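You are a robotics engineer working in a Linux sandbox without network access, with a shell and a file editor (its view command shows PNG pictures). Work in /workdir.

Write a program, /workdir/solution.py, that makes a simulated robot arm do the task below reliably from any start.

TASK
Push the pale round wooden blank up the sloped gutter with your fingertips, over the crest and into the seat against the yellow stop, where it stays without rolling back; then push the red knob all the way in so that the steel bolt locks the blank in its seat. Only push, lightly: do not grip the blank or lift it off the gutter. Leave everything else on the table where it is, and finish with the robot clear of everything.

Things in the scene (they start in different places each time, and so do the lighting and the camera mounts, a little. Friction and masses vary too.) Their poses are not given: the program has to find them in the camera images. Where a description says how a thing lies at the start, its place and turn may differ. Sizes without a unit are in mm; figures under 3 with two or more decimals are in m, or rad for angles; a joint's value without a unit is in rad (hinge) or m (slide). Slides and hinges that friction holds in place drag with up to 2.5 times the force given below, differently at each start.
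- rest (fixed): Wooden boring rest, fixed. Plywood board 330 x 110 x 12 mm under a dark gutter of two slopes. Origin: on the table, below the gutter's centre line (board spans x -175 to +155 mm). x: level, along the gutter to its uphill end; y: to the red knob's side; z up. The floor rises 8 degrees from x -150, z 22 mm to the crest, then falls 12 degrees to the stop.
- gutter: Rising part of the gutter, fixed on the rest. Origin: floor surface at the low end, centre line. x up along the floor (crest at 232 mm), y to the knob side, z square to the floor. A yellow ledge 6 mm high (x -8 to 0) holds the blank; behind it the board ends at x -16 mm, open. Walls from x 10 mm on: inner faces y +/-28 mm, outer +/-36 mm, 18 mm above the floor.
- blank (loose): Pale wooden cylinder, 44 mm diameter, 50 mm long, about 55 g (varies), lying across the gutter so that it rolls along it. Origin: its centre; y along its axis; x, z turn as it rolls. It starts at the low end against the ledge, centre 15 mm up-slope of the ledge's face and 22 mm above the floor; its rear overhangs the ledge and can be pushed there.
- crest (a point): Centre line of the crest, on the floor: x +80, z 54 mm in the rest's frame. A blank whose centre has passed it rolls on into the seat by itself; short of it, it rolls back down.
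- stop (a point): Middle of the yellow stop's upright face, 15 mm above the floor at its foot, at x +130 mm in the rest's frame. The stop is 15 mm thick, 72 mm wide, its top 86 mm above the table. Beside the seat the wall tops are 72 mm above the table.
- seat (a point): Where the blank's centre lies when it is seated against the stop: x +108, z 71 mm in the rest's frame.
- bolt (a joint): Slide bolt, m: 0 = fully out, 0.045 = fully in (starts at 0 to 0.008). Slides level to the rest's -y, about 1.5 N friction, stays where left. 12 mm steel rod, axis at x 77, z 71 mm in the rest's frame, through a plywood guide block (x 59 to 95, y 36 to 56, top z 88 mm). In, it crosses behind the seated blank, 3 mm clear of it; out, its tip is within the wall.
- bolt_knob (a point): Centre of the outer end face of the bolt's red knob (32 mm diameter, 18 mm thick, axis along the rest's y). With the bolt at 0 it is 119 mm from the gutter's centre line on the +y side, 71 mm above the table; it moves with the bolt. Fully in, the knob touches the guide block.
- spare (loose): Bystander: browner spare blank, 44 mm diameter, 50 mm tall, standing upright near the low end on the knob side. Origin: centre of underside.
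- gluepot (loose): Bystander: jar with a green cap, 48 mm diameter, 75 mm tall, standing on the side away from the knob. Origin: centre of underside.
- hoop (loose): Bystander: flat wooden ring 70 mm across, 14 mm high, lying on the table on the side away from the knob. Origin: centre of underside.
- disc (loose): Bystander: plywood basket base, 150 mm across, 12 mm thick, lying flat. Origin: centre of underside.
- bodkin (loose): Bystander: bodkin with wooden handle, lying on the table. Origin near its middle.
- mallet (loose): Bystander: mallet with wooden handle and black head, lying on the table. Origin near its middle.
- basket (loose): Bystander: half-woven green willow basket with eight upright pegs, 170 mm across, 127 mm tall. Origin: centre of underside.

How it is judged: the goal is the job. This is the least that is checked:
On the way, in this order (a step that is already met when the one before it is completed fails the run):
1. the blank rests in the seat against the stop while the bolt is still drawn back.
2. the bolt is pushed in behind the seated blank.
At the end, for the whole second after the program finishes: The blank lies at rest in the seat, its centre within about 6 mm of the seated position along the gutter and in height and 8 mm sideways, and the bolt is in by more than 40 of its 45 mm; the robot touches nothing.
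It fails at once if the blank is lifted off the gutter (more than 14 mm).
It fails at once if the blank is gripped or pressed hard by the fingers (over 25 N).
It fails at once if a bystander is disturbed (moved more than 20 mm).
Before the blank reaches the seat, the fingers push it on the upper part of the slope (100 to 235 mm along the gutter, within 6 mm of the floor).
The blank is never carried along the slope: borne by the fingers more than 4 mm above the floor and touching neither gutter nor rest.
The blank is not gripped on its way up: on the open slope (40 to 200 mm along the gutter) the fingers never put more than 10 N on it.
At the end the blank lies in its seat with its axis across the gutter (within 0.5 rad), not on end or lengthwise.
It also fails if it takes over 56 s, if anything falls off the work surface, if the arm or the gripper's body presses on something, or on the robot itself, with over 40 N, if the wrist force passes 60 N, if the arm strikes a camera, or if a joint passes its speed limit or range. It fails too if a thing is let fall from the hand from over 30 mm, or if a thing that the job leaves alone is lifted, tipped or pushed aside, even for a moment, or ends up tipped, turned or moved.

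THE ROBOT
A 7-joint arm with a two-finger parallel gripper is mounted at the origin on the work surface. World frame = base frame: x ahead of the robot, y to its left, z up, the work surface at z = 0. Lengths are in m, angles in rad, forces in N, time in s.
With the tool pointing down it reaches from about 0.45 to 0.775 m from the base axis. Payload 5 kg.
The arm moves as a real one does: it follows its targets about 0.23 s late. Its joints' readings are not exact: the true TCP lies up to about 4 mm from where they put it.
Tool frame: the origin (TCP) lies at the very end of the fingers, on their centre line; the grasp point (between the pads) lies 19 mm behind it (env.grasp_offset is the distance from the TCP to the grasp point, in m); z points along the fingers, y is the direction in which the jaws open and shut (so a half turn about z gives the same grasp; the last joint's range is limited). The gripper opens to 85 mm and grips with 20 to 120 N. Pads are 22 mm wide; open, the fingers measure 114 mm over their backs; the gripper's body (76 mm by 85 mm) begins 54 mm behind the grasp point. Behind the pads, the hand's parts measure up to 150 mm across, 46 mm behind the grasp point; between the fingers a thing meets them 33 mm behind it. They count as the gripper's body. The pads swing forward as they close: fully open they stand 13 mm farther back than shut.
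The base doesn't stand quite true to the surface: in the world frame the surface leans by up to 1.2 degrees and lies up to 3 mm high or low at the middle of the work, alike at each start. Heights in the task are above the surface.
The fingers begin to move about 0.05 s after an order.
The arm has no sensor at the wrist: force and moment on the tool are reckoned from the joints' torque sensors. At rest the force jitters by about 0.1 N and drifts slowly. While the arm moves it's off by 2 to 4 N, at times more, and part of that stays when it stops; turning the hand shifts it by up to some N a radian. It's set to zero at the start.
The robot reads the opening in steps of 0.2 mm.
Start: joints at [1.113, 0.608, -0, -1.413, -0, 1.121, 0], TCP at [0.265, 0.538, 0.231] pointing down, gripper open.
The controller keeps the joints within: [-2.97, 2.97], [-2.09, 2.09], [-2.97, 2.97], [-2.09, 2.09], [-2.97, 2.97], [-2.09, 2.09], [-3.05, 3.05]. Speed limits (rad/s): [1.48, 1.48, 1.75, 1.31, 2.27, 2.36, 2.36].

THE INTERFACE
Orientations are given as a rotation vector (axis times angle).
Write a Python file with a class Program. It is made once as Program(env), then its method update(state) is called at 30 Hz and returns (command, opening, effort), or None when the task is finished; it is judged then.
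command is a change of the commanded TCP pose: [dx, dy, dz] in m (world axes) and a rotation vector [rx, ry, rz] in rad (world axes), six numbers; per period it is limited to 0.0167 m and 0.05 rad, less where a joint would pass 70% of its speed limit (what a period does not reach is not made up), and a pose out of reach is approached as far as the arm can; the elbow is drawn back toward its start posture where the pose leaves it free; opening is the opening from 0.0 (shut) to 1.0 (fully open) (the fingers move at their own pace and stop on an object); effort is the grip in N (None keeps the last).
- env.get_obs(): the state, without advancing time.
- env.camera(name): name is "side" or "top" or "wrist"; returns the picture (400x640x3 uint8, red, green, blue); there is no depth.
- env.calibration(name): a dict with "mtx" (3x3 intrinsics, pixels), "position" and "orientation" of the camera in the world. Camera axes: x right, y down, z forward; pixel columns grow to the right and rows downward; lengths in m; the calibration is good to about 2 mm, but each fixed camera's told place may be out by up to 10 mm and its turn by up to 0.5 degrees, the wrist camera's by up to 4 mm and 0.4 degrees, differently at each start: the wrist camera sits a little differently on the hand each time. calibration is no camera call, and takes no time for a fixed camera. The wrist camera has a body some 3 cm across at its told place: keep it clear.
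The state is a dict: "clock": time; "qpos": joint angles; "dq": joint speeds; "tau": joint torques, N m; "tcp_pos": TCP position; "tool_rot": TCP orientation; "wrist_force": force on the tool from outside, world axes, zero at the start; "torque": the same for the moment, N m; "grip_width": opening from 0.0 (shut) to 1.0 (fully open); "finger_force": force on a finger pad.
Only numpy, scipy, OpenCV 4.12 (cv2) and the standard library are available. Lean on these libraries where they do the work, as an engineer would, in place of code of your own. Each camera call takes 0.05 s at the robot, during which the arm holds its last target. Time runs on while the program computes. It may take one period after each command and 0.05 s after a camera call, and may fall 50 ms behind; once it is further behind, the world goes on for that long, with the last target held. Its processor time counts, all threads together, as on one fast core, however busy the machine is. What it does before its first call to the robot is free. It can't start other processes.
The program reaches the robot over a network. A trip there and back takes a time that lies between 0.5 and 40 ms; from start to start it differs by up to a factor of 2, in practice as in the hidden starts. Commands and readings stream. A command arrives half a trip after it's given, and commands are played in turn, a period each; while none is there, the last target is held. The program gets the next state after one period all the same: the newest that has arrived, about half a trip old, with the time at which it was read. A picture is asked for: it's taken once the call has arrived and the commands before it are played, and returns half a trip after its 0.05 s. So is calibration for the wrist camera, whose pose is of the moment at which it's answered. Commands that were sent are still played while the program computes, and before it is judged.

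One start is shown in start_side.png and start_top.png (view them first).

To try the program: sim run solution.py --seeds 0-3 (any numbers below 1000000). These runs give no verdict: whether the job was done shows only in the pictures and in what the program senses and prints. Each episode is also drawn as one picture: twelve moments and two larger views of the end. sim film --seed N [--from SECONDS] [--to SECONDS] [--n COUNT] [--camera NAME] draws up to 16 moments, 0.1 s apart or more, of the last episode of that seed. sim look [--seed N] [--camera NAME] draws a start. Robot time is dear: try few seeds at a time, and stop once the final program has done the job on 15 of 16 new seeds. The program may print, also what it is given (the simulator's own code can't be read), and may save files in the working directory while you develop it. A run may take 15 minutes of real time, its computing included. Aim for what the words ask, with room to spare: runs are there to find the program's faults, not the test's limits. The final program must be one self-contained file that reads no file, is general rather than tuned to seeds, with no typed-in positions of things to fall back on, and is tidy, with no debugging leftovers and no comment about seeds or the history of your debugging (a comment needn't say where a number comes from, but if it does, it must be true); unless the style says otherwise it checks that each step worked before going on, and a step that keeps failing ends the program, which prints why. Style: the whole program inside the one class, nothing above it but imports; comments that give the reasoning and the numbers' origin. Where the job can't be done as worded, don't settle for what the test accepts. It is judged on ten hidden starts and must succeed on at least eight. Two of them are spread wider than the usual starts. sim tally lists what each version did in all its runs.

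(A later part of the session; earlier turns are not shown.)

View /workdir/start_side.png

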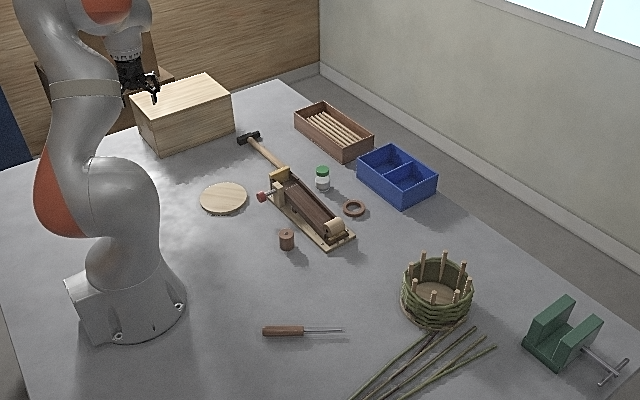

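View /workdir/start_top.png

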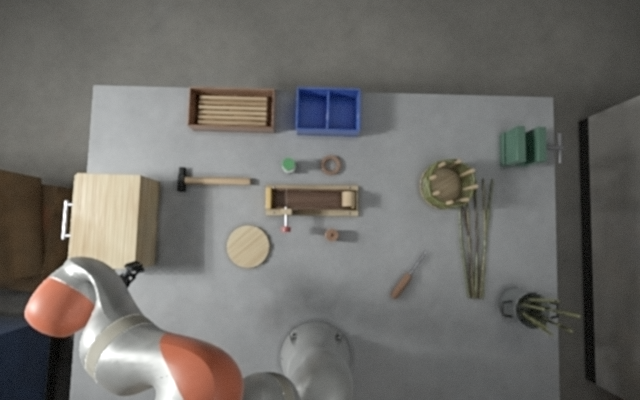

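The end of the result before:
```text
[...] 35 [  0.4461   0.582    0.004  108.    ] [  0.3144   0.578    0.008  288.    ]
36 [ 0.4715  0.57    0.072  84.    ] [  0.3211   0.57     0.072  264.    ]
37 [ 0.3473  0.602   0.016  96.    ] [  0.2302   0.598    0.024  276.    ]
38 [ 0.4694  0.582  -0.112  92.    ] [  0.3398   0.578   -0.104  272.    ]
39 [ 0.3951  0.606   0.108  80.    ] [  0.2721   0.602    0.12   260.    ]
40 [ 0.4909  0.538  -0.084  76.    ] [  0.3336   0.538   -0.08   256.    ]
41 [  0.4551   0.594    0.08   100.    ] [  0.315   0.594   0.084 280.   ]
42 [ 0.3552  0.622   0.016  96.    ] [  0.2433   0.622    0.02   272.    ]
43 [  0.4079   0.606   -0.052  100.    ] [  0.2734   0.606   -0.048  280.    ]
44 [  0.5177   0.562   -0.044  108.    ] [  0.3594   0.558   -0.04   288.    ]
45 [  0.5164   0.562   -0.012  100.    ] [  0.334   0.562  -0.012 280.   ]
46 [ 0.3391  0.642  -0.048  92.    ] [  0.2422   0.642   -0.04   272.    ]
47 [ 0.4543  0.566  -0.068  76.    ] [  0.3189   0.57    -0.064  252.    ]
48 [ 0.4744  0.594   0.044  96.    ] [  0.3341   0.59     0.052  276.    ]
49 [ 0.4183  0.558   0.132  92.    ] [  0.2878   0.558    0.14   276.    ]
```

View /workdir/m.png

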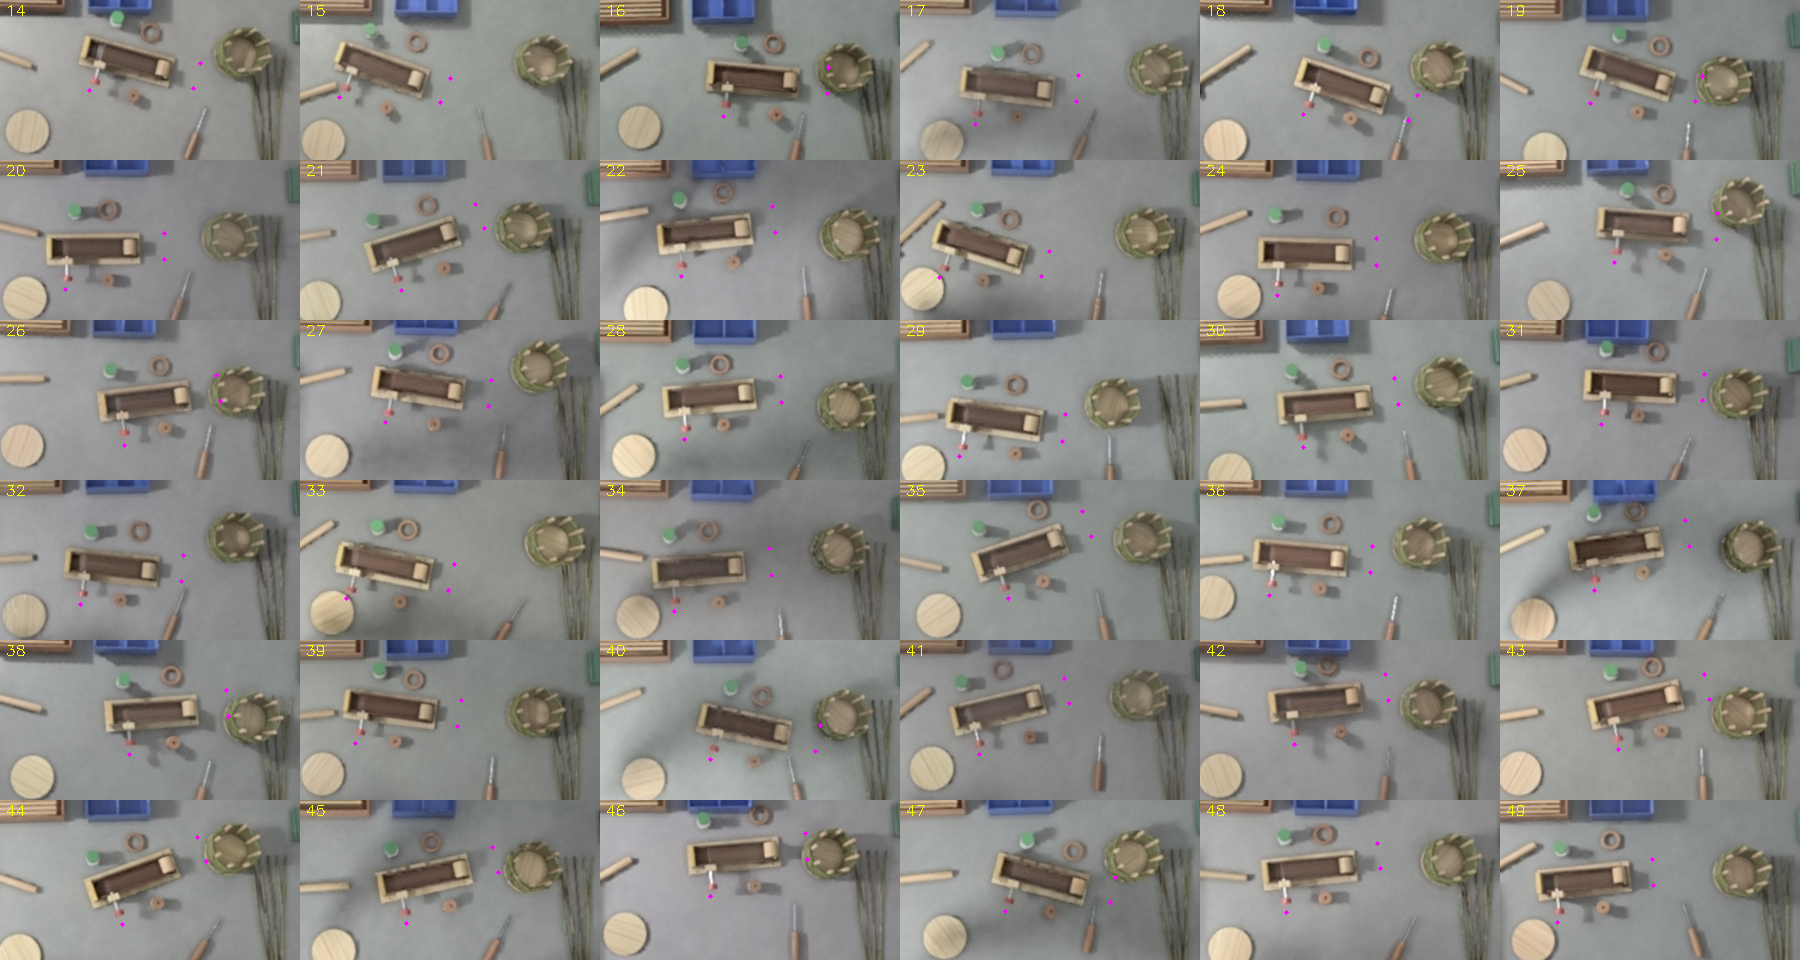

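```bash
cd /workdir; cat > solution.py <<'E'
import itertools
from types import SimpleNamespace

import cv2
import numpy as np
from scipy.ndimage import gaussian_filter1d, map_coordinates
from scipy.optimize import least_squares
from scipy.spatial.transform import Rotation


class Program:
    """Roll the blank up the gutter into its seat, then push the bolt home.

    The top camera finds the rest roughly. Wrist pictures of the rest's edges and of the
    hand's own pads then tell where the rest is relative to the fingertips. Both pushes are
    made with the narrow sides of the pads, so that the wrist camera looks at what is pushed.

    Lengths are in m and places are in the rest's frame, unless a comment says otherwise.
    """

    class Failed(Exception):
        """A step did not work; the message says why."""

    PERIOD = 1 / 30
    EFFORT = 20.0  # N, the least the gripper offers: it holds nothing

    # From the task description.
    SLOPE = np.radians(8)
    RADIUS = 0.022
    BLANK_START = np.array([-0.138, 0.0, 0.046])  # 15 mm up the floor, 22 mm above it
    SEAT = np.array([0.108, 0.0, 0.071])
    BOLT_X, BOLT_Z = 0.077, 0.071
    KNOB_OUT, KNOB_IN = 0.119, 0.074  # y of the knob's face
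    KNOB_RADIUS = 0.016
    HALF_PAD = 0.011

    # Headings of the tool's x axis, which points to the camera's side of the hand.
    UPHILL, ACROSS = 0.0, -np.pi / 2
    # A pad that presses down on a roller can wedge it against the floor. With the tips leading
    # by 10 degrees more than the slope, the pads push from a little below the blank's axis.
    LEAN = np.radians(18)
    # A 13 mm gap: two contacts keep the blank square, and the fingers' backs (42 mm across)
    # still pass between the walls (56 mm).
    PUSH_OPENING = 0.15
    PUSH_SPEED = 0.05  # m/s, so that the blank is not flung over the crest

    def __init__(self, env):
        self.env = env
        self.opening = 1.0
        self.steps = self.job()

    def update(self, state):
        self.state = state
        try:
            return next(self.steps), self.opening, self.EFFORT
        except StopIteration:
            print("Done: the blank is seated and the bolt is in.")
        except self.Failed as reason:
            print(f"Stopped: {reason}.")
        return None

    # ------------------------------------------------------------------ the job
    # The steps are generators that yield one command a period.

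    def job(self):
        self.pos, self.rot = self.tool_pose()
        top = self.look("top")
        self.find_rest(top)
        free_x = self.free_room(top)
        yield from self.survey()
        yield from self.seat_blank(free_x)
        yield from self.shoot_bolt()

    def survey(self):
        """Look at the whole rest, then from above both ends of the push, and fit its pose."""
        first = self.look("wrist")
        self.told_mount = (self.rot.inv().apply(first.pos - self.pos), self.rot.inv() * first.rot)
        # Each pose puts the camera over the centre line, where no side face hides a top edge.
        yield from self.go((-0.005, 0.045, 0.24), self.ACROSS, np.radians(6), exact=False)
        views = [self.look("wrist")]
        self.find_pads([first] + views)
        self.align_rest(views[0])
        self.fit(views, [first] + views)
        for place in ((0.06, 0.0, 0.17), (-0.19, 0.0, 0.13)):
            yield from self.go(place, self.UPHILL, self.LEAN)
            views.append(self.look("wrist"))
        self.fit(views, [first] + views)
        if not self.blank_at(views[-1], self.BLANK_START):
            raise self.Failed("the blank is not at the ledge")

    def seat_blank(self, free_x):
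        """Push the blank over the crest; should it not arrive, let it down and try again."""
        # The pads come down 8 mm behind the blank. 15 mm above the floor the tips clear the
        # 6 mm ledge and are still below the blank's axis; past the ledge they go a little lower.
        start = self.above_floor(self.BLANK_START[0] - self.RADIUS - self.HALF_PAD - 0.008, 0.015)
        past_ledge = self.above_floor(-0.135, 0.0145)
        # Here the blank's centre is some 18 mm past the crest, and 10 mm short of being squeezed.
        end = self.above_floor(0.066, 0.012)
        # Lean only as far as the room behind allows: the hand's body reaches 38 mm back, 12 mm
        # are kept spare, and the top of the basket is 95 mm above the tips.
        lean = np.clip(np.arctan((start[0] - 0.050 - free_x) / 0.095), 0.0, self.LEAN)

        self.opening = self.PUSH_OPENING
        yield from self.go(start + (0, 0, 0.06), self.UPHILL, lean)
        self.check_opening()
        yield from self.descend(start, self.UPHILL, lean)
        for _ in range(2):
            free = yield from self.move(past_ledge, self.UPHILL, self.LEAN, self.PUSH_SPEED, 9.0)
            if free:
                yield from self.move(end, self.UPHILL, self.LEAN, self.PUSH_SPEED, 9.0)
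                yield from self.settle()
                # The fingers stay behind the blank until it is seen lying in the seat.
                if (yield from self.await_seated()):
                    yield from self.move(end + (-0.015, 0, 0.08), self.UPHILL, self.LEAN)
                    return
                yield from self.move(past_ledge, self.UPHILL, self.LEAN, 2 * self.PUSH_SPEED)
            yield from self.go(start, self.UPHILL, lean, self.PUSH_SPEED)
        yield from self.give_up("the blank did not reach the seat in two pushes")

    def await_seated(self):
        """True once two pictures in a row, 0.3 s apart, show the blank in the seat."""
        before = False
        for _ in range(7):
            now = self.blank_at(self.look("wrist"), self.SEAT)
            if before and now:
                return True
            before = now
            yield from self.wait(0.3)
        return False

    def shoot_bolt(self):
        """Push the knob until it is felt to meet the guide block, then check from above."""
        # The tips go 6 mm below the knob's axis, so the flat of the pads meets its face.
        start = np.array([self.BOLT_X, self.KNOB_OUT + 0.028, self.BOLT_Z - 0.006])
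        lean = self.lean_to_reach(start)
        # How far the pads' face is ahead of the TCP where it touches the knob's upper rim.
        lead = self.HALF_PAD / np.cos(lean) - (self.KNOB_RADIUS + 0.006) * np.tan(lean)
        home = np.array([self.BOLT_X, self.KNOB_IN + lead, start[2]])
        above = start + (0, 0, 0.07)

        self.opening = 0.0
        for _ in range(2):
            yield from self.go(above, self.ACROSS, lean)
            self.check_opening()
            yield from self.descend(start, self.ACROSS, lean)
            # The bolt drags with under 4 N, and the reading is off by as much again.
            yield from self.move(home + (0, 0.004, 0), self.ACROSS, lean, 0.04, 12.0)
            yield from self.settle()
            # Creep the last stretch, since the arm stops late and the block does not give.
            yield from self.move(home - (0, 0.003, 0), self.ACROSS, lean, 0.004, 7.0)
            yield from self.move(home + (0, 0.015, 0), self.ACROSS, lean, 0.05)
            yield from self.move(home + (0, 0.015, 0.07), self.ACROSS, lean)
            # Clear of everything, with both knob and blank in sight past the fingers.
            yield from self.go((0.10, 0.075, 0.21), self.ACROSS, 0.0, exact=False)
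            view = self.look("wrist")
            if not self.blank_at(view, self.SEAT):
                raise self.Failed("the blank has left the seat")
            if abs(self.knob_face(view) - self.KNOB_IN) < 0.003:
                return
        raise self.Failed("the bolt is not fully in after two pushes")

    def above_floor(self, x, height):
        """The point on the centre line at a height over the rising floor."""
        return np.array([x, 0.0, 0.022 + (x + 0.150) * np.tan(self.SLOPE) + height])

    def lean_to_reach(self, place):
        """The least lean (tips trailing) with which the elbow can fold enough to get there."""
        for lean in np.radians(np.arange(0, -25, -2)):
            pos, rot = self.to_world(place, self.ACROSS, lean)
            # The wrist is 0.30 m behind the TCP and the shoulder 0.36 m above the base; at the
            # elbow's limit they are 0.41 m apart.
            if np.linalg.norm(pos - rot.apply((0, 0, 0.30)) - (0, 0, 0.36)) > 0.445:
                break
        return lean

    def check_opening(self):
        if abs(self.state["grip_width"] - self.opening) > 0.04:
            raise self.Failed("the fingers did not close as ordered")

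    def give_up(self, reason):
        """Rise clear, then end the program."""
        yield from self.glide(self.pos + (0, 0, 0.12), self.rot, 0.1)
        yield from self.settle()
        raise self.Failed(reason)

    # ------------------------------------------------------------------ motion

    def tool_pose(self):
        return np.array(self.state["tcp_pos"]), Rotation.from_rotvec(self.state["tool_rot"])

    def to_world(self, place, heading, lean):
        """Tool pose at a place of the rest; a positive lean puts the tips ahead of the hand."""
        rest = Rotation.from_euler("xyz", self.rest[3:])
        tool = Rotation.from_euler("ZYX", (heading, -lean, np.pi))
        return self.rest[:3] + rest.apply(place), rest * tool

    def glide(self, pos, rot, speed, force_limit=np.inf):
        """Ease the commanded world pose along a line; False if a rise in force cut it short."""
        shift, turn = pos - self.pos, (rot * self.rot.inv()).as_rotvec()
        # A smoothstep peaks at 1.5 times its mean speed; 1.1 rad/s is half the wrist's limit.
        duration = max(1.5 * np.linalg.norm(shift) / speed, 1.5 * np.linalg.norm(turn) / 1.1, 0.3)
        u = np.linspace(0, 1, int(duration / self.PERIOD) + 2)
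        force = np.array(self.state["wrist_force"])
        for share in np.diff(u * u * (3 - 2 * u)):
            if np.linalg.norm(self.state["wrist_force"] - force) > force_limit:
                # Take back the distance by which the arm lags, or it would go on pressing.
                back = self.state["tcp_pos"] - self.pos
                for _ in range(2):
                    yield self.command(back / 2, np.zeros(3))
                return False
            yield self.command(shift * share, turn * share)
        return True

    def command(self, shift, turn):
        """One period's command, with the commanded pose kept up to date."""
        self.pos, self.rot = self.pos + shift, Rotation.from_rotvec(turn) * self.rot
        return np.r_[shift, turn]

    def move(self, place, heading, lean, speed=0.25, force_limit=np.inf):
        return (yield from self.glide(*self.to_world(place, heading, lean), speed, force_limit))

    def go(self, place, heading, lean, speed=0.25, exact=True):
        """Move and come to rest. Unless it is only for a look, the arm must really get there."""
        pos, rot = self.to_world(place, heading, lean)
        for _ in range(3):
            yield from self.glide(pos, rot, speed)
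            yield from self.settle()
            miss, twist = np.linalg.norm(pos - self.pos), (rot * self.rot.inv()).magnitude()
            if not exact or (miss < 0.002 and twist < 0.02):
                return
        raise self.Failed(f"the arm cannot reach {np.round(pos, 3)}")

    def descend(self, place, heading, lean):
        if not (yield from self.move(place, heading, lean, 0.07, 10.0)):
            yield from self.give_up("the hand met something on its way down")
        yield from self.settle()

    def wait(self, seconds):
        for _ in range(round(seconds / self.PERIOD)):
            yield np.zeros(6)

    def settle(self):
        """Wait until the arm stands; its reading then replaces the summed commands."""
        yield from self.wait(0.4)
        for _ in range(30):
            if np.abs(self.state["dq"]).max() < 0.004:
                break
            yield np.zeros(6)
        self.pos, self.rot = self.tool_pose()

    # ------------------------------------------------------------------ cameras

    def look(self, name):
        """A picture in Lab (lightness, redness, yellowness) with the camera's told pose."""
        image = self.env.camera(name)
        told = self.env.calibration(name)
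        return SimpleNamespace(
            lab=cv2.cvtColor(image.astype(np.float32) / 255, cv2.COLOR_RGB2Lab),
            mtx=np.array(told["mtx"]),
            pos=np.array(told["position"]),
            rot=Rotation.from_rotvec(told["orientation"]),
        )

    @staticmethod
    def pixels(view, points, error=np.zeros(6)):
        """Project points of the told camera frame; error is the true camera's pose in it."""
        rays = (points - error[:3]) @ Rotation.from_rotvec(error[3:]).as_matrix() @ view.mtx.T
        return rays[:, :2] / rays[:, 2:]

    def rest_pixels(self, view, points, rest, error=np.zeros(6)):
        world = Rotation.from_euler("xyz", rest[3:]).apply(points) + rest[:3]
        return self.pixels(view, view.rot.apply(world - view.pos, inverse=True), error)

    def tool_pixels(self, view, points, error):
        pos, rot = self.told_mount
        return self.pixels(view, rot.apply(points - pos, inverse=True), error)

    @staticmethod
    def sample(channel, pixels):
        return map_coordinates(channel, (pixels[..., 1], pixels[..., 0]), order=1, mode="nearest")

    def plan(self, view, frame, xs, ys, z):
        """The picture redrawn on a level grid of the given frame: rows are y, columns x."""
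        grid = np.stack(np.meshgrid(xs, ys, z), axis=-1).reshape(-1, 3)
        where = self.rest_pixels(view, grid, frame).reshape(len(ys), len(xs), 2)
        return cv2.remap(view.lab, where.astype(np.float32), None, cv2.INTER_LINEAR,
                         borderMode=cv2.BORDER_REPLICATE)

    def find_rest(self, top):
        """Rough pose of the rest: match a coloured sketch of it, at every turn, to the top view."""
        cell, half = 4, 50  # mm a cell (about one pixel); cells from the sketch's middle to its rim
        weights = np.float32((1, 3, 2))  # hue says more than lightness, which shadows change
        sketch = np.zeros((2 * half + 1, 2 * half + 1, 3), np.float32)
        for box, colour in (  # x and y ranges in mm, and a rough Lab colour
            ((-185, 165, -62, 62), (60, 0, 0)),  # table round the board
            ((45, 110, 0, 135), (60, 0, 0)),  # table round the knob
            ((-175, 155, -55, 55), (62, 2, 17)),  # board
            ((-150, 130, -36, 36), (32, 7, 7)),  # gutter
            ((130, 145, -36, 36), (65, -2, 35)),  # stop
            ((-160, -116, -25, 25), (72, 5, 18)),  # blank
            ((59, 95, 36, 56), (75, 3, 20)),  # guide block
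            ((61, 93, 97, 115), (50, 35, 15)),  # knob
        ):
            x0, x1, y0, y1 = (half + round(mm / cell) for mm in box)
            sketch[y0:y1 + 1, x0:x1 + 1] = colour * weights
        drawn = sketch[..., 0] > 0
        sketch[drawn] -= sketch[drawn].mean(axis=0)

        # Everything in front of the robot that it can reach, plus the sketch's rim.
        xs, ys = np.arange(100, 1000, cell) / 1000, np.arange(-600, 600, cell) / 1000
        plan = self.plan(top, np.zeros(6), xs, ys, 0.045) * weights  # at the gutter's mid height
        matches = []
        for turn in range(0, 360, 4):
            spin = cv2.getRotationMatrix2D((half, half), -turn, 1)
            turned = cv2.warpAffine(sketch, spin, drawn.shape)
            scores = cv2.matchTemplate(plan, turned, cv2.TM_CCOEFF_NORMED)
            _, score, _, (column, row) = cv2.minMaxLoc(scores)
            matches.append((score, xs[column + half], ys[row + half], np.radians(turn)))
        score, x, y, yaw = max(matches)
        if score < 0.2:
            raise self.Failed("the top camera does not show the rest")
        self.rest = np.array([x, y, 0.0, 0.0, 0.0, yaw])  # position; roll, pitch and yaw

    def free_room(self, top):
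        """The x down to which the table behind the low end is bare (grey, not wood or willow)."""
        xs, ys = np.arange(-0.195, -0.30, -0.003), np.arange(-0.066, 0.067, 0.003)
        yellow = self.plan(top, self.rest, xs, ys, 0.0)[..., 2]
        taken = (yellow > np.median(yellow[:, :4]) + 7).sum(axis=0) >= 2
        return xs[taken.argmax()] if taken.any() else xs[-1]

    # ------------------------------------------------------------------ edge fitting

    @staticmethod
    def spread(segments):
        """Points along edges given in mm as (end, end, way to the brighter side, count)."""
        rows = []
        for a, b, side, count in segments:
            along = np.subtract(b, a) / np.linalg.norm(np.subtract(b, a))
            rows += [(point / 1000, along, side) for point in np.linspace(a, b, count)]
        return np.array(rows).transpose(1, 0, 2)

    def rest_edges(self):
        """Top edges of the rest at which yellow paint or plywood meets table or dark gutter."""
        low, high = (1000 * self.above_floor(x, 0.018)[2] for x in (-0.105, 0.040))
        return self.spread((
            ((-170, -55, 12), (120, -55, 12), (0, 1, 0), 20),  # sides of the board
            ((-170, 55, 12), (40, 55, 12), (0, -1, 0), 16),
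            ((-175, -52, 12), (-175, -40, 12), (1, 0, 0), 5),  # its end, beside the blank
            ((-175, 40, 12), (-175, 52, 12), (1, 0, 0), 5),
            ((-105, -36, low), (40, -36, high), (0, -1, 0), 10),  # walls
            ((-105, 36, low), (40, 36, high), (0, 1, 0), 10),
            ((145, -32, 86), (145, 32, 86), (-1, 0, 0), 12),  # stop
            ((133, -36, 86), (142, -36, 86), (0, 1, 0), 4),
            ((133, 36, 86), (142, 36, 86), (0, -1, 0), 4),
            ((62, 56, 88), (92, 56, 88), (0, -1, 0), 6),  # guide block
        ))

    def pad_edges(self):
        """Outline of the dark, fully open pads as the wrist camera sees it, in the tool frame."""
        segments = []
        for s in (-1, 1):
            segments += [
                ((-8, 42.5 * s, -13), (8, 42.5 * s, -13), (0, -s, 0), 8),  # tip, inner face
                ((-11, 42.5 * s, -17), (-11, 42.5 * s, -30), (0, -s, 0), 5),  # far side
                ((11, 45 * s, -13), (11, 48.5 * s, -13), (1, 0, 0), 5),  # tip, near side
            ]
        return self.spread(segments)

    def edge_steps(self, channel, project, edges, reach):
        """Rise of a channel per pixel, along each edge point's normal, out to reach pixels."""
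        points, along, side = edges
        at = project(points)
        tangent = project(points + 0.001 * along) - at
        tangent /= np.linalg.norm(tangent, axis=1, keepdims=True)
        normal = tangent[:, ::-1] * (1, -1)
        normal *= np.sign(((project(points + 0.001 * side) - at) * normal).sum(1, keepdims=True))
        offsets = np.arange(-reach, reach + 0.1, 0.25)
        line = at[:, None] + offsets[:, None] * normal[:, None]
        profile = np.mean([self.sample(channel, line + k * tangent[:, None])
                           for k in range(-2, 3)], axis=0)
        rise = gaussian_filter1d(profile, 4, order=1) / 0.25
        return at, normal, offsets, rise

    def best_guess(self, channels, project, edges, start, changes, reach):
        """Of the guesses start + change, the one that lays the edges on the most steps."""
        found = [self.edge_steps(c, lambda p: project(p, start), edges, reach) for c in channels]
        at, normal, offsets, _ = found[0]
        # Capped, so that many agreeing points count for more than a few strong ones.
        votes = gaussian_filter1d(sum(np.clip(f[3], 0, 3) for f in found), 4)

        def score(guess):
            moved = ((project(edges[0], guess) - at) * normal).sum(axis=1)
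            return votes[np.arange(len(at)), np.searchsorted(offsets[:-1], moved)].sum()

        return max((start + change for change in itertools.product(*changes)), key=score)

    def find_pads(self, views):
        """First estimate of how far the wrist camera is from its told place (up to 4 mm)."""
        span = np.arange(-0.006, 0.0061, 0.001)
        self.mount_error = self.best_guess(
            [view.lab[..., 0] for view in views],
            lambda points, error: self.tool_pixels(views[0], points, error),
            self.pad_edges(), np.zeros(6), (span, span, span[::2], [0], [0], [0]), 36)

    def align_rest(self, view):
        """Take out the top camera's error: up to 10 mm, plus 0.5 degrees over 1.4 m."""
        span, turns = np.arange(-0.03, 0.031, 0.0025), np.radians(np.arange(-4, 4.1, 1))
        self.rest = self.best_guess(
            [view.lab[..., 2]],
            lambda points, rest: self.rest_pixels(view, points, rest, self.mount_error),
            self.rest_edges(), self.rest, (span, span, [0], [0], [0], turns), 80)

    def match_edges(self, channel, project, edges, guess, reach, last_row):
        """Find the edges near a guess; returns a function giving any guess's misses in pixels."""
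        at, normal, offsets, rise = self.edge_steps(
            channel, lambda points: project(points, guess), edges, reach)
        offset = offsets[rise.argmax(axis=1)]
        seen = at + offset[:, None] * normal
        inside = ((seen > 4) & (seen < (channel.shape[1] - 5, last_row))).all(axis=1)
        good = inside & (rise.max(axis=1) > 1.2) & (np.abs(offset) < reach - 1)
        return lambda x: ((project(edges[0], x) - seen) * normal).sum(axis=1)[good]

    def fit(self, rest_views, pad_views):
        """Fit the rest's pose and the camera's mount together to the edges in the pictures."""
        x = np.r_[self.rest, self.mount_error]
        # Weak priors, of the size of the stated errors: a level table and a camera as told.
        prior = x * (1, 1, 0, 0, 0, 1, 0, 0, 0, 0, 0, 0)
        sigma = np.r_[0.05, 0.05, 0.01, 0.02, 0.02, 0.1, [0.004] * 3, [0.005] * 3]
        rest_edges, pad_edges = self.rest_edges(), self.pad_edges()
        # Below the fingertips' row the hand may hide the rest.
        hand_row = self.tool_pixels(pad_views[0], pad_edges[0], x[6:])[:, 1].min() - 6
        for reach in (9, 5, 4):
            of_rest = [self.match_edges(
                view.lab[..., 2], lambda p, x, v=view: self.rest_pixels(v, p, x[:6], x[6:]),
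                rest_edges, x, reach, hand_row) for view in rest_views]
            of_pads = [self.match_edges(
                view.lab[..., 0], lambda p, x, v=view: self.tool_pixels(v, p, x[6:]),
                pad_edges, x, reach, np.inf) for view in pad_views]
            x = least_squares(
                lambda x: np.concatenate([f(x) for f in of_rest + of_pads] + [(x - prior) / sigma]),
                x, x_scale=sigma, loss="soft_l1", f_scale=0.5, max_nfev=20).x
        # A right fit puts most of the points in sight within a pixel of a step.
        for name, misses, edges in (("rest", of_rest, rest_edges), ("pads", of_pads, pad_edges)):
            hits = np.mean([(np.abs(f(x)) < 1.0).sum() for f in misses])
            if hits < 0.3 * len(edges[0]):
                raise self.Failed(f"the wrist camera cannot make out the {name}")
        self.rest, self.mount_error = x[:6], x[6:]

    # ------------------------------------------------------------------ checks by sight

    def colours(self, view, points):
        """Lightness, redness and yellowness at points of the rest."""
        where = self.rest_pixels(view, points, self.rest, self.mount_error)
        return [self.sample(view.lab[..., c], where) for c in range(3)]

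    def blank_at(self, view, centre):
        """Whether both halves of the blank, seen from above, lie within 4 mm of a place."""
        # Use the rim that stands out against the dark floor: the one toward the gutter's middle.
        inward = np.sign(centre[0])
        offsets = np.arange(-0.012, 0.0121, 0.0005)
        for y in (-0.014, 0.014):
            line = [centre + (inward * (d - self.RADIUS), y, 0) for d in offsets]
            yellow = self.colours(view, line)[2]
            rim = offsets[gaussian_filter1d(yellow, 2, order=1).argmax()]
            contrast = np.median(yellow[offsets > 0.004]) - np.median(yellow[offsets < -0.004])
            if abs(rim) > 0.004 or contrast < 6:
                return False
        return True

    def knob_face(self, view):
        """y at which the red ends along the top of the knob; infinite if none is seen."""
        ys = np.arange(0.058, 0.125, 0.00025)
        red = self.colours(view, [(self.BOLT_X, y, self.BOLT_Z + self.KNOB_RADIUS) for y in ys])[1]
        return ys[red > red.max() / 2].max() if red.max() > 20 else np.inf
E
cat > devtail.py <<'E'

import pickle
np.set_printoptions(precision=2,suppress=True,linewidth=170)
_P=Program
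class Program(_P):
    def __init__(s,env):
        super().__init__(env); s.log=[]; s.views=[]; s.tag=None
    def update(s,st):
        s.log.append(st); r=super().update(st)
        if r is None:
            pickle.dump((s.log,s.views,s.rest,getattr(s,'mount_error',None)),open(f'd/run_{s.tag}.pkl','wb')); print('tag',s.tag,'max|q|',np.abs([l['qpos'] for l in s.log]).max(0))
        return r
    def look(s,n):
        v=super().look(n); s.views.append(v)
        if s.tag is None: s.tag=int(v.mtx[0,0]*1000)
        return v
    def free_room(s,t):
        r=super().free_room(t); print('coarse',s.rest[:2]*1e3,'free',round(r,3)); return r
    def fit(s,a,b):
        s.M=[]; m0=s.mount_error[:3]*1e3
        super().fit(a,b); x=np.r_[s.rest,s.mount_error]
        print('fit',s.rest[:3]*1e3,np.degrees(s.rest[3:]),m0,s.mount_error[:3]*1e3,np.degrees(s.mount_error[3:]),[f'{(abs(f(x))<1).sum()}/{len(f(x))}' for f in s.M[-len(a)-len(b):]])
    def match_edges(s,*a):
        f=super().match_edges(*a); s.M.append(f); return f
    def glide(s,pos,rot,speed,force_limit=np.inf):
        i=len(s.log)-1
        r=yield from super().glide(pos,rot,speed,force_limit)
        if force_limit<99:
            F=np.array([l['wrist_force'] for l in s.log[i:]]); print(f"  t{s.state['clock']:.1f} lim {force_limit} ok={r} dF {np.linalg.norm(F-F[0],axis=1).max():.1f} left {np.linalg.norm(pos-s.state['tcp_pos'])*1e3:.1f}",end=';')
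        return r
    def blank_at(s,v,c):
        r=super().blank_at(v,c); o=np.arange(-0.012, 0.0121, 0.0005); out=[]
        for y in (-.014,.014):
            b=s.colours(v,[c+(np.sign(c[0])*(d-.022),y,0) for d in o])[2]
            out+=[o[gaussian_filter1d(b,2,order=1).argmax()]*1e3,np.median(b[o>.004])-np.median(b[o<-.004])]
        print(' blank',r,np.array(out)); return r
    def knob_face(s,v):
        r=super().knob_face(v); print('knob',r*1e3); return r
E
cat solution.py devtail.py > dev.py; sim run dev.py --seeds 1; sim run dev.py --seeds 16
```

```text
seed 1: ran (37.14 s, 1.01 s of it while the program computed)
  peaks (forces smoothed over 0.04 s; joint_speed as a share of its limit): {'wrist_N': 9.87, 'joint_speed': 0.53}
  printed:
    coarse [520.  80.] free -0.297
    fit [532.33  65.34  -1.2 ] [ 0.23 -0.26 93.71] [ 2. -4.  2.] [ 1.25 -3.02  1.72] [0.36 0.31 0.06] ['90/91', '25/31', '22/34']
    fit [530.28  66.54  -1.7 ] [ 0.49 -0.25 93.75] [ 1.25 -3.02  1.72] [ 1.92 -3.77  2.48] [-0.04  0.05 -0.06] ['91/91', '31/31', '36/37', '24/36', '18/33', '20/33', '24/36']
     blank True [-0.5  17.24 -0.5  16.31]
      t14.0 lim 10.0 ok=True dF 4.9 left 6.5;  t15.8 lim 9.0 ok=True dF 3.9 left 4.8;  t21.9 lim 9.0 ok=True dF 3.7 left 1.3; blank True [ 1.   19.34  1.   17.26]
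     blank True [ 1.   18.79  1.   17.08]
      t27.8 lim 10.0 ok=True dF 2.8 left 5.9;  t30.3 lim 12.0 ok=True dF 7.3 left 2.9;  t33.5 lim 7.0 ok=False dF 9.6 left 3.3; blank True [ 1.5  18.06  2.   21.37]
    knob 73.50000000000001
    Done: the blank is seated and the bolt is in.
    tag 389002 max|q| [1.11 0.91 0.32 1.97 0.27 1.12 2.15]
seed 1 drawn, picture: /workdir/pics/film_3_1.png
1 run
seed 16: ran (40.51 s, 1.12 s of it while the program computed)
  peaks (forces smoothed over 0.04 s; joint_speed as a share of its limit): {'wrist_N': 15.03, 'joint_speed': 0.51}
  printed:
    coarse [ 572. -120.] free -0.234
    fit [ 585.06 -113.07   -1.51] [-0.56 -0.05 83.87] [ 0. -5.  4.] [-0.13 -2.44  2.81] [ 0.96 -0.   -0.19] ['72/76', '25/36', '25/36']
    fit [ 580.5  -112.25   -2.37] [ 0.09  0.14 83.87] [-0.13 -2.44  2.81] [-0.02 -4.85  3.57] [-0.07 -0.05 -0.26] ['72/76', '32/32', '29/32', '25/36', '25/36', '20/31', '25/36']
     blank True [ 0.5  14.1   0.5  14.14]
      t16.3 lim 10.0 ok=True dF 2.5 left 7.3;  t18.1 lim 9.0 ok=True dF 2.3 left 5.4;  t24.2 lim 9.0 ok=True dF 4.4 left 1.5; blank True [ 0.5  11.95  0.   12.01]
     blank True [ 0.   11.45  0.5  13.11]
      t30.2 lim 10.0 ok=True dF 3.0 left 6.5;  t32.8 lim 12.0 ok=True dF 6.0 left 3.1;  t36.2 lim 7.0 ok=False dF 10.7 left 2.9; blank True [ 0.   13.03  0.   15.65]
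    knob 73.50000000000001
    Done: the blank is seated and the bolt is in.
    tag 389002 max|q| [1.11 1.   0.37 1.97 0.27 1.19 2.14]
seed 16 drawn, picture: /workdir/pics/film_4_16.png
1 run
```

View /workdir/pics/film_4_16.png

```bash
cd /workdir; sim film --seed 16 --from 15 --to 40 --n 16 --camera wrist; sim film --seed 16 --from 15 --to 19 --n 6
```

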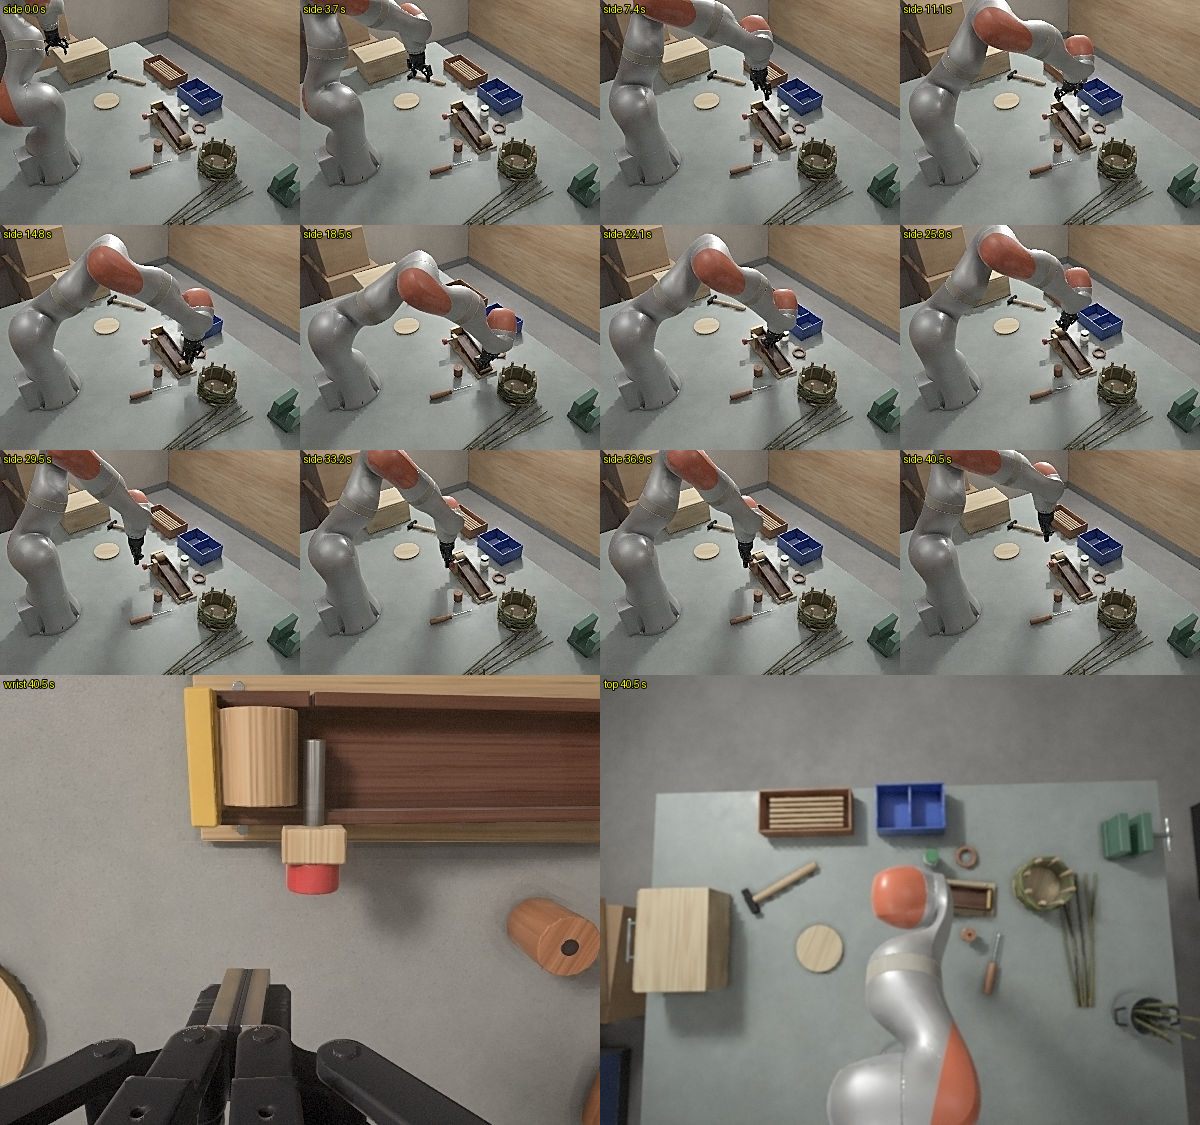

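```text
picture: /workdir/pics/part_0_16.png
picture: /workdir/pics/part_1_16.png
```

View /workdir/pics/part_0_16.png

```bash
cd /workdir; cat > an.py <<'E'
from solution import *
import pickle,sys
np.set_printoptions(precision=1,suppress=True,linewidth=220)
log,V,rest,me=pickle.load(open(sys.argv[1],'rb'))
s=Program(None); s.state=log[0]; p,r=s.tool_pose(); f=V[1]
s.told_mount=(r.inv().apply(f.pos-p),r.inv()*f.rot); print(s.told_mount[0]*1e3,np.degrees(s.told_mount[1].as_euler('xyz')),f.mtx.ravel())
for v in V[1:5]:
    at,n,o,rise=s.edge_steps(v.lab[...,0],lambda p:s.tool_pixels(v,p,me),s.pad_edges(),7)
    print(o[rise.argmax(1)])
R=Rotation.from_euler('xyz',rest[3:])
for l in log[::8]:
    if l['clock']>14: print(round(l['clock'],1),R.inv().apply(l['tcp_pos']-rest[:3])*1e3,R.inv().apply(l['wrist_force']),round(l['finger_force'],1))
E
python3 an.py d/run_389002.pkl
```

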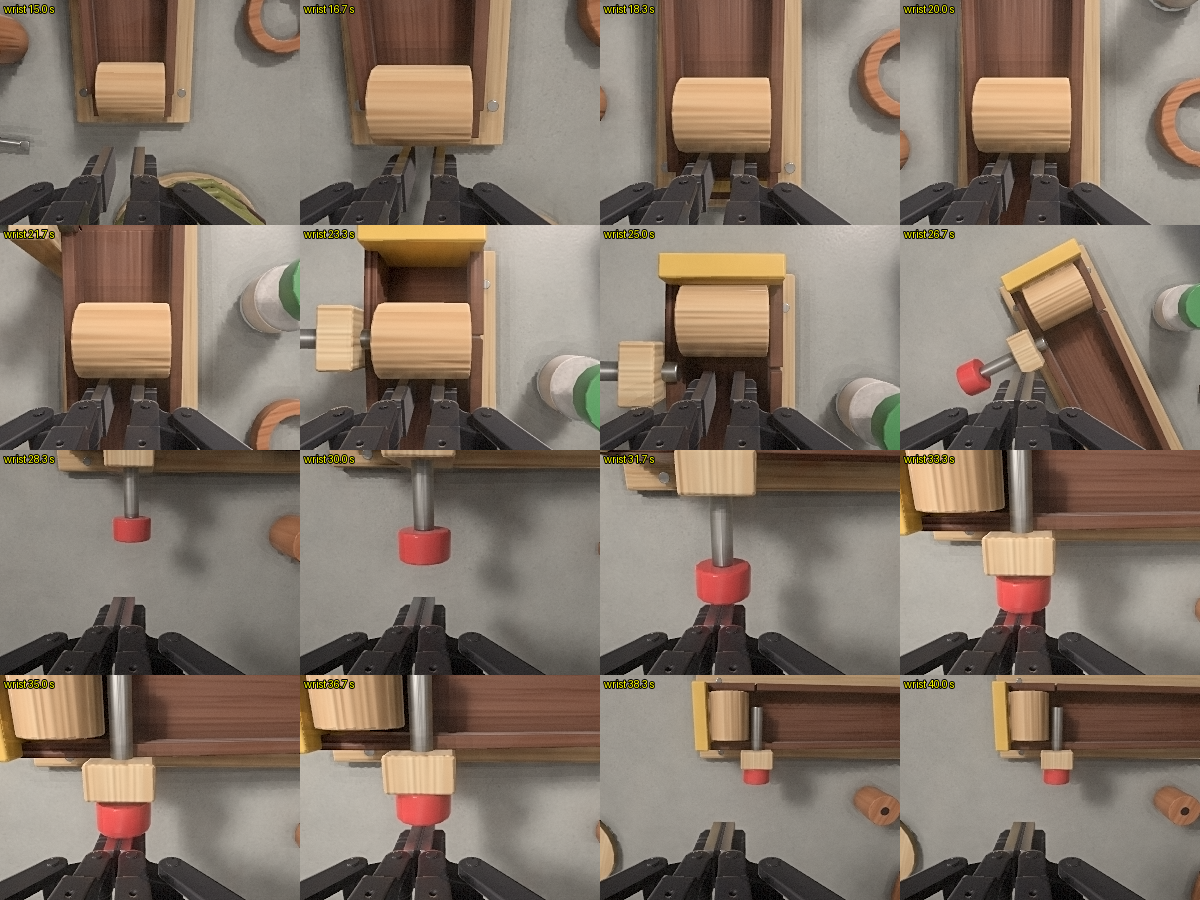

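```text
[  70.8   16.  -143.2] [-16.3   0.   90. ] [438.8   0.  319.2   0.  438.8 192.5   0.    0.    1. ]
[-1.   0.2  0.5  0.5  0.5  0.5  0.5  0.5 -3.  -3.  -3.  -3.2 -3.2 -1.  -1.  -0.8 -0.8 -0.8 -0.5  0.2  0.5  0.5  0.5  0.5  0.8  0.5 -1.5 -1.5 -1.8 -1.8 -1.8 -0.2 -0.2 -0.2 -0.2 -0.2]
[-1.   0.2  0.5  0.5  0.8  0.8  0.8  0.5 -3.  -3.  -3.  -3.  -3.2 -0.8 -0.8 -0.8 -0.8 -0.8 -0.5  0.   0.2  0.2  0.2  0.5  0.8  0.5 -1.8 -1.8 -1.8 -1.8 -1.8  5.  -0.2 -0.2 -0.2 -0.2]
[-1.   0.   0.2  0.2  0.2  0.2  0.5  0.2 -2.8 -2.8 -2.8 -3.  -3.  -0.8 -0.8 -0.8 -0.8 -0.8 -0.5  0.2  0.5  0.8  0.8  0.5  0.8  0.5 -1.5 -1.5 -1.5 -1.5 -1.8  5.2 -4.8  3.5 -4.  -3.5]
[-1.   0.2  0.5  0.5  0.5  0.5  0.5  0.5 -2.8 -2.8 -2.8 -3.  -3.  -0.8 -0.5 -0.8 -0.8 -0.8 -0.5  0.2  0.5  0.5  0.8  0.5  0.8  0.5 -1.5 -1.5 -1.8 -1.5 -1.8 -0.2 -0.2 -0.2 -0.2 -0.2]
14.1 [-186.3   -1.9  114.8] [-0.7  0.7 -0.7] 0.0
14.4 [-180.    -0.3   96.8] [-0.1  1.1 -0.6] 0.0
14.7 [-179.1   -0.    93.5] [-0.2  1.4  0.3] 0.0
14.9 [-179.   -0.   93.] [-0.6  0.3  1.2] 0.0
15.2 [-179.    -0.    92.7] [-0.  -0.   0.9] 0.0
15.5 [-179.    -0.1   87.1] [-1.2  1.4 -0. ] 0.0
15.7 [-179.    -0.1   73.7] [0.4 0.2 2. ] 0.0
16.0 [-179.    -0.1   56.6] [-0.8  0.4  0.4] 0.0
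16.3 [-179.    -0.1   41.7] [-0.6 -0.5 -0.4] 0.0
16.5 [-179.     0.    34.6] [-0.4 -0.  -0.1] 0.0
16.8 [-179.    -0.    33.1] [-0.7  0.1  0.7] 0.0
17.1 [-178.3   -0.    33. ] [-0.4  0.3 -0.2] 0.0
17.3 [-173.     0.    33.5] [-1.   0.9  0.3] 0.0
17.6 [-162.5    0.1   34.6] [-1.6  0.9 -1. ] 0.2
17.9 [-150.2    0.1   36.1] [-0.7 -0.1 -0.3] 0.2
18.1 [-140.3    0.1   37.5] [-0.2  0.2  1. ] 0.2
18.4 [-135.9    0.    38.2] [-1.1 -0.1 -1. ] 0.1
18.7 [-133.7   -0.    38.5] [-1.1  0.5  1.5] 0.2
18.9 [-130.2   -0.    39. ] [ 0.5  1.  -0.7] 0.2
19.2 [-125.1   -0.    39.6] [-0.7  0.7 -0.7] 0.2
19.5 [-118.2   -0.    40.5] [-0.6  0.1  1. ] 0.2
19.7 [-109.9   -0.    41.6] [-2.6 -0.8 -1.2] 0.2
20.0 [-100.2   -0.    42.8] [ 1.1 -1.4 -1. ] 0.2
20.3 [-89.5  -0.1  44.2] [-1.3 -0.3  0.3] 0.2
20.5 [-77.9  -0.1  45.7] [-1.3 -1.1 -0.9] 0.2
20.8 [-65.6  -0.1  47.3] [-1.1  0.6 -0.3] 0.2
21.1 [-52.9  -0.1  48.9] [-1.1  0.9  0.1] 0.2
21.3 [-39.8  -0.1  50.6] [-1.3  0.2 -0.6] 0.2
21.6 [-26.7  -0.1  52.3] [-0.4  0.2 -0.9] 0.2
21.9 [-13.7  -0.1  53.9] [-0.4  1.2  0.5] 0.2
22.1 [-1.  -0.1 55.5] [-1.2  0.8  0.5] 0.2
22.4 [11.2 -0.1 57.1] [-2.9  0.2 -2.4] 0.1
22.7 [22.6 -0.1 58.6] [-0.7  0.8 -0.8] 0.2
22.9 [33.2 -0.  59.9] [-1.2  0.3 -0.9] 0.1
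23.2 [42.6 -0.  61.1] [ 0.2  0.3 -0.4] 0.1
23.5 [50.6 -0.  62.2] [-1.3 -1.6  0.3] 0.1
23.7 [57.2 -0.  63. ] [-1.  -0.8  1.2] 0.0
24.0 [62.  -0.  63.6] [-0.5 -0.2 -1.5] 0.0
24.3 [64.8 -0.  64. ] [-1.7 -0.1  0.9] 0.0
24.5 [65.8 -0.  64.1] [-1.2  0.6 -0.3] 0.0
24.9 [66.  -0.  64.1] [-0.8  0.5  0. ] 0.0
25.3 [65.9  0.  64.4] [-1.   0.4 -0.9] 0.0
25.6 [61.4 -0.2 88.7] [-0.4 -0.4 -1.9] 0.0
25.8 [ 53.6  -0.5 129.9] [-0.2  0.7 -0.2] 0.0
26.1 [ 52.3   4.1 141.8] [-0.6 -1.2 -2. ] 0.0
26.4 [ 54.3  16.8 142.8] [-0.4  0.7 -1.5] 0.0
26.6 [ 58.   36.9 141.7] [-0.1 -0.6 -0.4] 0.0
26.9 [ 62.4  61.6 140. ] [ 0.6 -0.3  1.6] 0.0
27.2 [ 67.   87.7 138.4] [ 0.4  2.4 -0.1] 0.0
27.4 [ 71.2 112.2 136.9] [-1.7  1.5 -0.1] 0.0
27.7 [ 74.6 131.6 135.8] [0.2 2.3 1.7] 0.0
28.0 [ 76.5 143.1 135.2] [-1.2  1.7 -0.7] 0.0
28.2 [ 77.  146.4 135. ] [0.2 2.5 0.5] 0.0
28.5 [ 77.1 146.9 135. ] [-0.   2.5  0.6] 0.0
28.8 [ 77. 147. 135.] [0.2 2.1 0.6] 0.0
29.0 [ 77.1 147.  131.9] [0.3 2.7 0.8] 0.0
29.3 [ 77.1 146.9 121.5] [ 0.7  3.1 -0.7] 0.0
29.6 [ 77.  146.9 105.7] [-0.   3.7  0.4] 0.0
29.8 [ 77.  146.9  88.4] [-0.1  3.8  0.8] 0.0
30.1 [ 77.  147.   74.1] [-0.3  2.9  0.6] 0.0
30.4 [ 77.  147.   66.8] [-1.4  3.3  0.4] 0.0
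30.6 [ 77.  147.   65.3] [-0.6  3.4  0.6] 0.0
30.9 [ 77.  146.9  65. ] [-1.2  2.5  1.1] 0.0
31.2 [ 77.  144.4  65. ] [-0.4  3.4  1. ] 0.0
31.4 [ 77.  138.5  65. ] [0.7 2.9 0.5] 0.0
31.7 [ 77.  129.9  64.9] [0.5 2.9 1.7] 0.0
32.0 [ 77.  120.2  64.9] [-1.8  5.8  2.6] 1.7
32.2 [ 77.  109.9  64.8] [-1.1  6.3  3.3] 1.7
32.5 [ 77.  100.8  64.8] [-0.7  5.9  3.6] 1.7
32.8 [76.9 94.  64.8] [-1.1  6.1  5.8] 1.7
33.0 [77.  90.8 64.8] [-2.4  6.4  4.8] 1.7
33.3 [77.  90.1 64.8] [-1.6  5.8  4. ] 1.7
33.6 [76.9 90.  64.8] [-1.7  5.8  4. ] 1.7
33.8 [76.9 90.  64.8] [-1.9  5.9  4. ] 1.7
34.1 [76.9 90.  64.8] [-1.9  5.8  3.8] 1.7
34.4 [76.9 90.  64.8] [-1.9  5.9  4. ] 1.7
34.6 [76.9 89.9 64.8] [-1.8  5.9  4.2] 1.7
34.9 [76.9 89.5 64.8] [-1.6  6.7  3.8] 1.7
35.2 [76.9 88.9 64.8] [-2.2  6.4  3.4] 1.7
35.4 [76.9 88.  64.9] [-2.3  6.8  3.1] 1.7
35.7 [76.9 87.  64.9] [-2.   7.4  2.7] 1.7
36.0 [76.9 86.  64.9] [-2.2  7.2  2.9] 1.7
36.2 [76.9 85.7 64.8] [-2.1 15.2  9.2] 6.4
36.5 [77.  86.7 64.9] [-0.3  2.3  0.6] 0.0
36.8 [77.  95.1 64.9] [ 1.6  2.3 -0.2] 0.0
37.0 [77.  99.5 80.8] [ 0.6  4.3 -1.8] 0.0
37.3 [ 77.4  99.5 121.1] [ 0.6  2.6 -0.4] 0.0
37.6 [ 85.8  90.  160.8] [-0.   0.5 -0.6] 0.0
37.8 [ 96.8  77.9 198.6] [0.8 1.3 0.8] 0.0
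38.1 [ 99.6  75.2 208.2] [ 0.4  2.4 -1.6] 0.0
38.4 [100.   74.9 209.7] [-0.2  3.8 -1.2] 0.0
38.6 [100.   74.8 210. ] [-0.   3.1 -1.3] 0.0
38.9 [100.1  74.8 210. ] [ 0.1  3.4 -1.3] 0.0
```

```bash
cd /workdir; sed -i 's/int(v.mtx\[0,0\]\*1000)/int(v.pos[0]*1e6)/' devtail.py; rm d/run_*; cat > touchtail.py <<'E'

_Q=Program
class Program(_Q):
    def seat_blank(s,f):
        s.opening=.15; out=[]
        for x in (-.07,.05):
            yield from s.go(s.above_floor(x,.06),0,s.LEAN)
            yield from s.go(s.above_floor(x,.008),0,s.LEAN,.1)
            i=len(s.log)
            yield from s.move(s.above_floor(x,-.004),0,s.LEAN,.005,5.)
            p=np.array(s.state['tcp_pos']); out.append(p)
            q=Rotation.from_euler('xyz',s.rest[3:]).inv().apply(p-s.rest[:3])
            print('TOUCH height (expect 1.9)',(q[2]-s.above_floor(q[0],0)[2])*1e3)
            yield from s.move(s.above_floor(x,.06),0,s.LEAN)
        np.save(f'd/touch_{s.tag}',out)
    def shoot_bolt(s): yield np.zeros(6)
E
cat solution.py devtail.py touchtail.py > touch.py; for s in 10 23 29 44; do sim run touch.py --seeds $s; done
```

```text
seed 10: ran (24.22 s, 1.14 s of it while the program computed)
  peaks (forces smoothed over 0.04 s; joint_speed as a share of its limit): {'wrist_N': 12.63, 'joint_speed': 0.47}
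  printed:
    coarse [632. -32.] free -0.294
    fit [635.88 -40.72  -2.47] [-0.2   0.06 75.84] [ 2. -4.  0.] [ 1.78 -2.52 -0.84] [0.54 0.06 0.09] ['73/82', '24/36', '25/36']
    fit [632.78 -40.22  -2.56] [ 0.16  0.15 75.89] [ 1.78 -2.52 -0.84] [ 1.55 -4.19 -0.39] [-0.16  0.13  0.  ] ['78/82', '29/31', '30/33', '25/36', '26/36', '25/36', '26/36']
     blank True [-0.5  19.4  -0.5  19.58]
      t18.2 lim 5.0 ok=False dF 10.6 left 9.9;TOUCH height (expect 1.9) 5.933744576623858
      t22.5 lim 5.0 ok=False dF 10.2 left 10.3;TOUCH height (expect 1.9) 6.2603258721813795
    Done: the blank is seated and the bolt is in.
    tag 443612 max|q| [1.11 0.96 0.33 1.79 0.23 1.12 1.91]
seed 10 drawn, picture: /workdir/pics/film_5_10.png
1 run
seed 23: ran (24.11 s, 0.92 s of it while the program computed)
  peaks (forces smoothed over 0.04 s; joint_speed as a share of its limit): {'wrist_N': 15.37, 'joint_speed': 0.53}
  printed:
    coarse [528. 136.] free -0.297
    fit [530.19 132.15  -0.73] [-0.32 -0.08 74.67] [-1. -4.  4.] [-1.17 -0.98  4.06] [ 1.19 -0.02 -0.37] ['71/80', '21/36', '23/36']
    fit [525.3  133.98  -1.56] [ 0.61  0.06 74.59] [-1.17 -0.98  4.06] [-0.82 -3.73  4.85] [ 0.03 -0.16 -0.36] ['73/80', '27/31', '29/32', '21/36', '23/36', '20/36', '21/36']
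     blank True [ 0.   17.52 -0.5  17.68]
      t17.1 lim 5.0 ok=False dF 15.0 left 9.4;TOUCH height (expect 1.9) 5.338859378322139
      t22.4 lim 5.0 ok=False dF 12.2 left 9.6;TOUCH height (expect 1.9) 5.587653431308793
    Done: the blank is seated and the bolt is in.
    tag 428200 max|q| [1.11 0.78 0.32 1.9  0.3  1.12 1.81]
seed 23 drawn, picture: /workdir/pics/film_6_23.png
1 run
seed 29: ran (23.32 s, 0.99 s of it while the program computed)
  peaks (forces smoothed over 0.04 s; joint_speed as a share of its limit): {'wrist_N': 12.58, 'joint_speed': 0.55}
  printed:
    coarse [500. 104.] free -0.297
    fit [506.28  98.53  -1.2 ] [-0.66  0.06 80.58] [-1. -5.  4.] [-0.92 -2.71  2.66] [0.85 0.02 0.13] ['76/88', '25/36', '25/36']
    fit [501.63  99.51  -1.93] [ 0.29  0.14 80.57] [-0.92 -2.71  2.66] [-0.84 -5.17  3.41] [-0.19 -0.02  0.14] ['78/88', '32/32', '29/33', '25/36', '25/36', '24/36', '25/36']
     blank True [-0.5  14.98 -0.5  10.17]
      t16.4 lim 5.0 ok=False dF 12.1 left 9.7;TOUCH height (expect 1.9) 5.682791992379518
      t21.6 lim 5.0 ok=False dF 11.1 left 10.1;TOUCH height (expect 1.9) 6.063654483328337
    Done: the blank is seated and the bolt is in.
    tag 443986 max|q| [1.11 0.75 0.36 1.93 0.32 1.12 1.99]
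seed 29 drawn, picture: /workdir/pics/film_7_29.png
1 run
seed 44: ran (24.47 s, 0.92 s of it while the program computed)
  peaks (forces smoothed over 0.04 s; joint_speed as a share of its limit): {'wrist_N': 13.53, 'joint_speed': 0.5}
  printed:
    coarse [580. -52.] free -0.282
    fit [573.77 -55.32  -1.85] [  0.23   0.38 108.77] [ 2. -1.  4.] [ 0.35 -3.03  3.84] [ 0.12  0.54 -0.07] ['77/87', '30/31', '27/29']
    fit [572.98 -53.15  -1.93] [ -0.12   0.3  108.68] [ 0.35 -3.03  3.84] [ 1.82 -3.04  4.19] [ 0.09 -0.   -0.06] ['76/87', '32/32', '32/32', '25/32', '22/30', '18/30', '25/33']
     blank True [ 0.5  14.61 -0.5  16.27]
      t18.1 lim 5.0 ok=False dF 10.1 left 9.1;TOUCH height (expect 1.9) 5.145329871058986
      t22.8 lim 5.0 ok=False dF 11.9 left 9.8;TOUCH height (expect 1.9) 5.799746442483565
    Done: the blank is seated and the bolt is in.
    tag 436364 max|q| [1.11 1.07 0.29 1.9  0.2  1.41 2.36]
seed 44 drawn, picture: /workdir/pics/film_8_44.png
1 run
```

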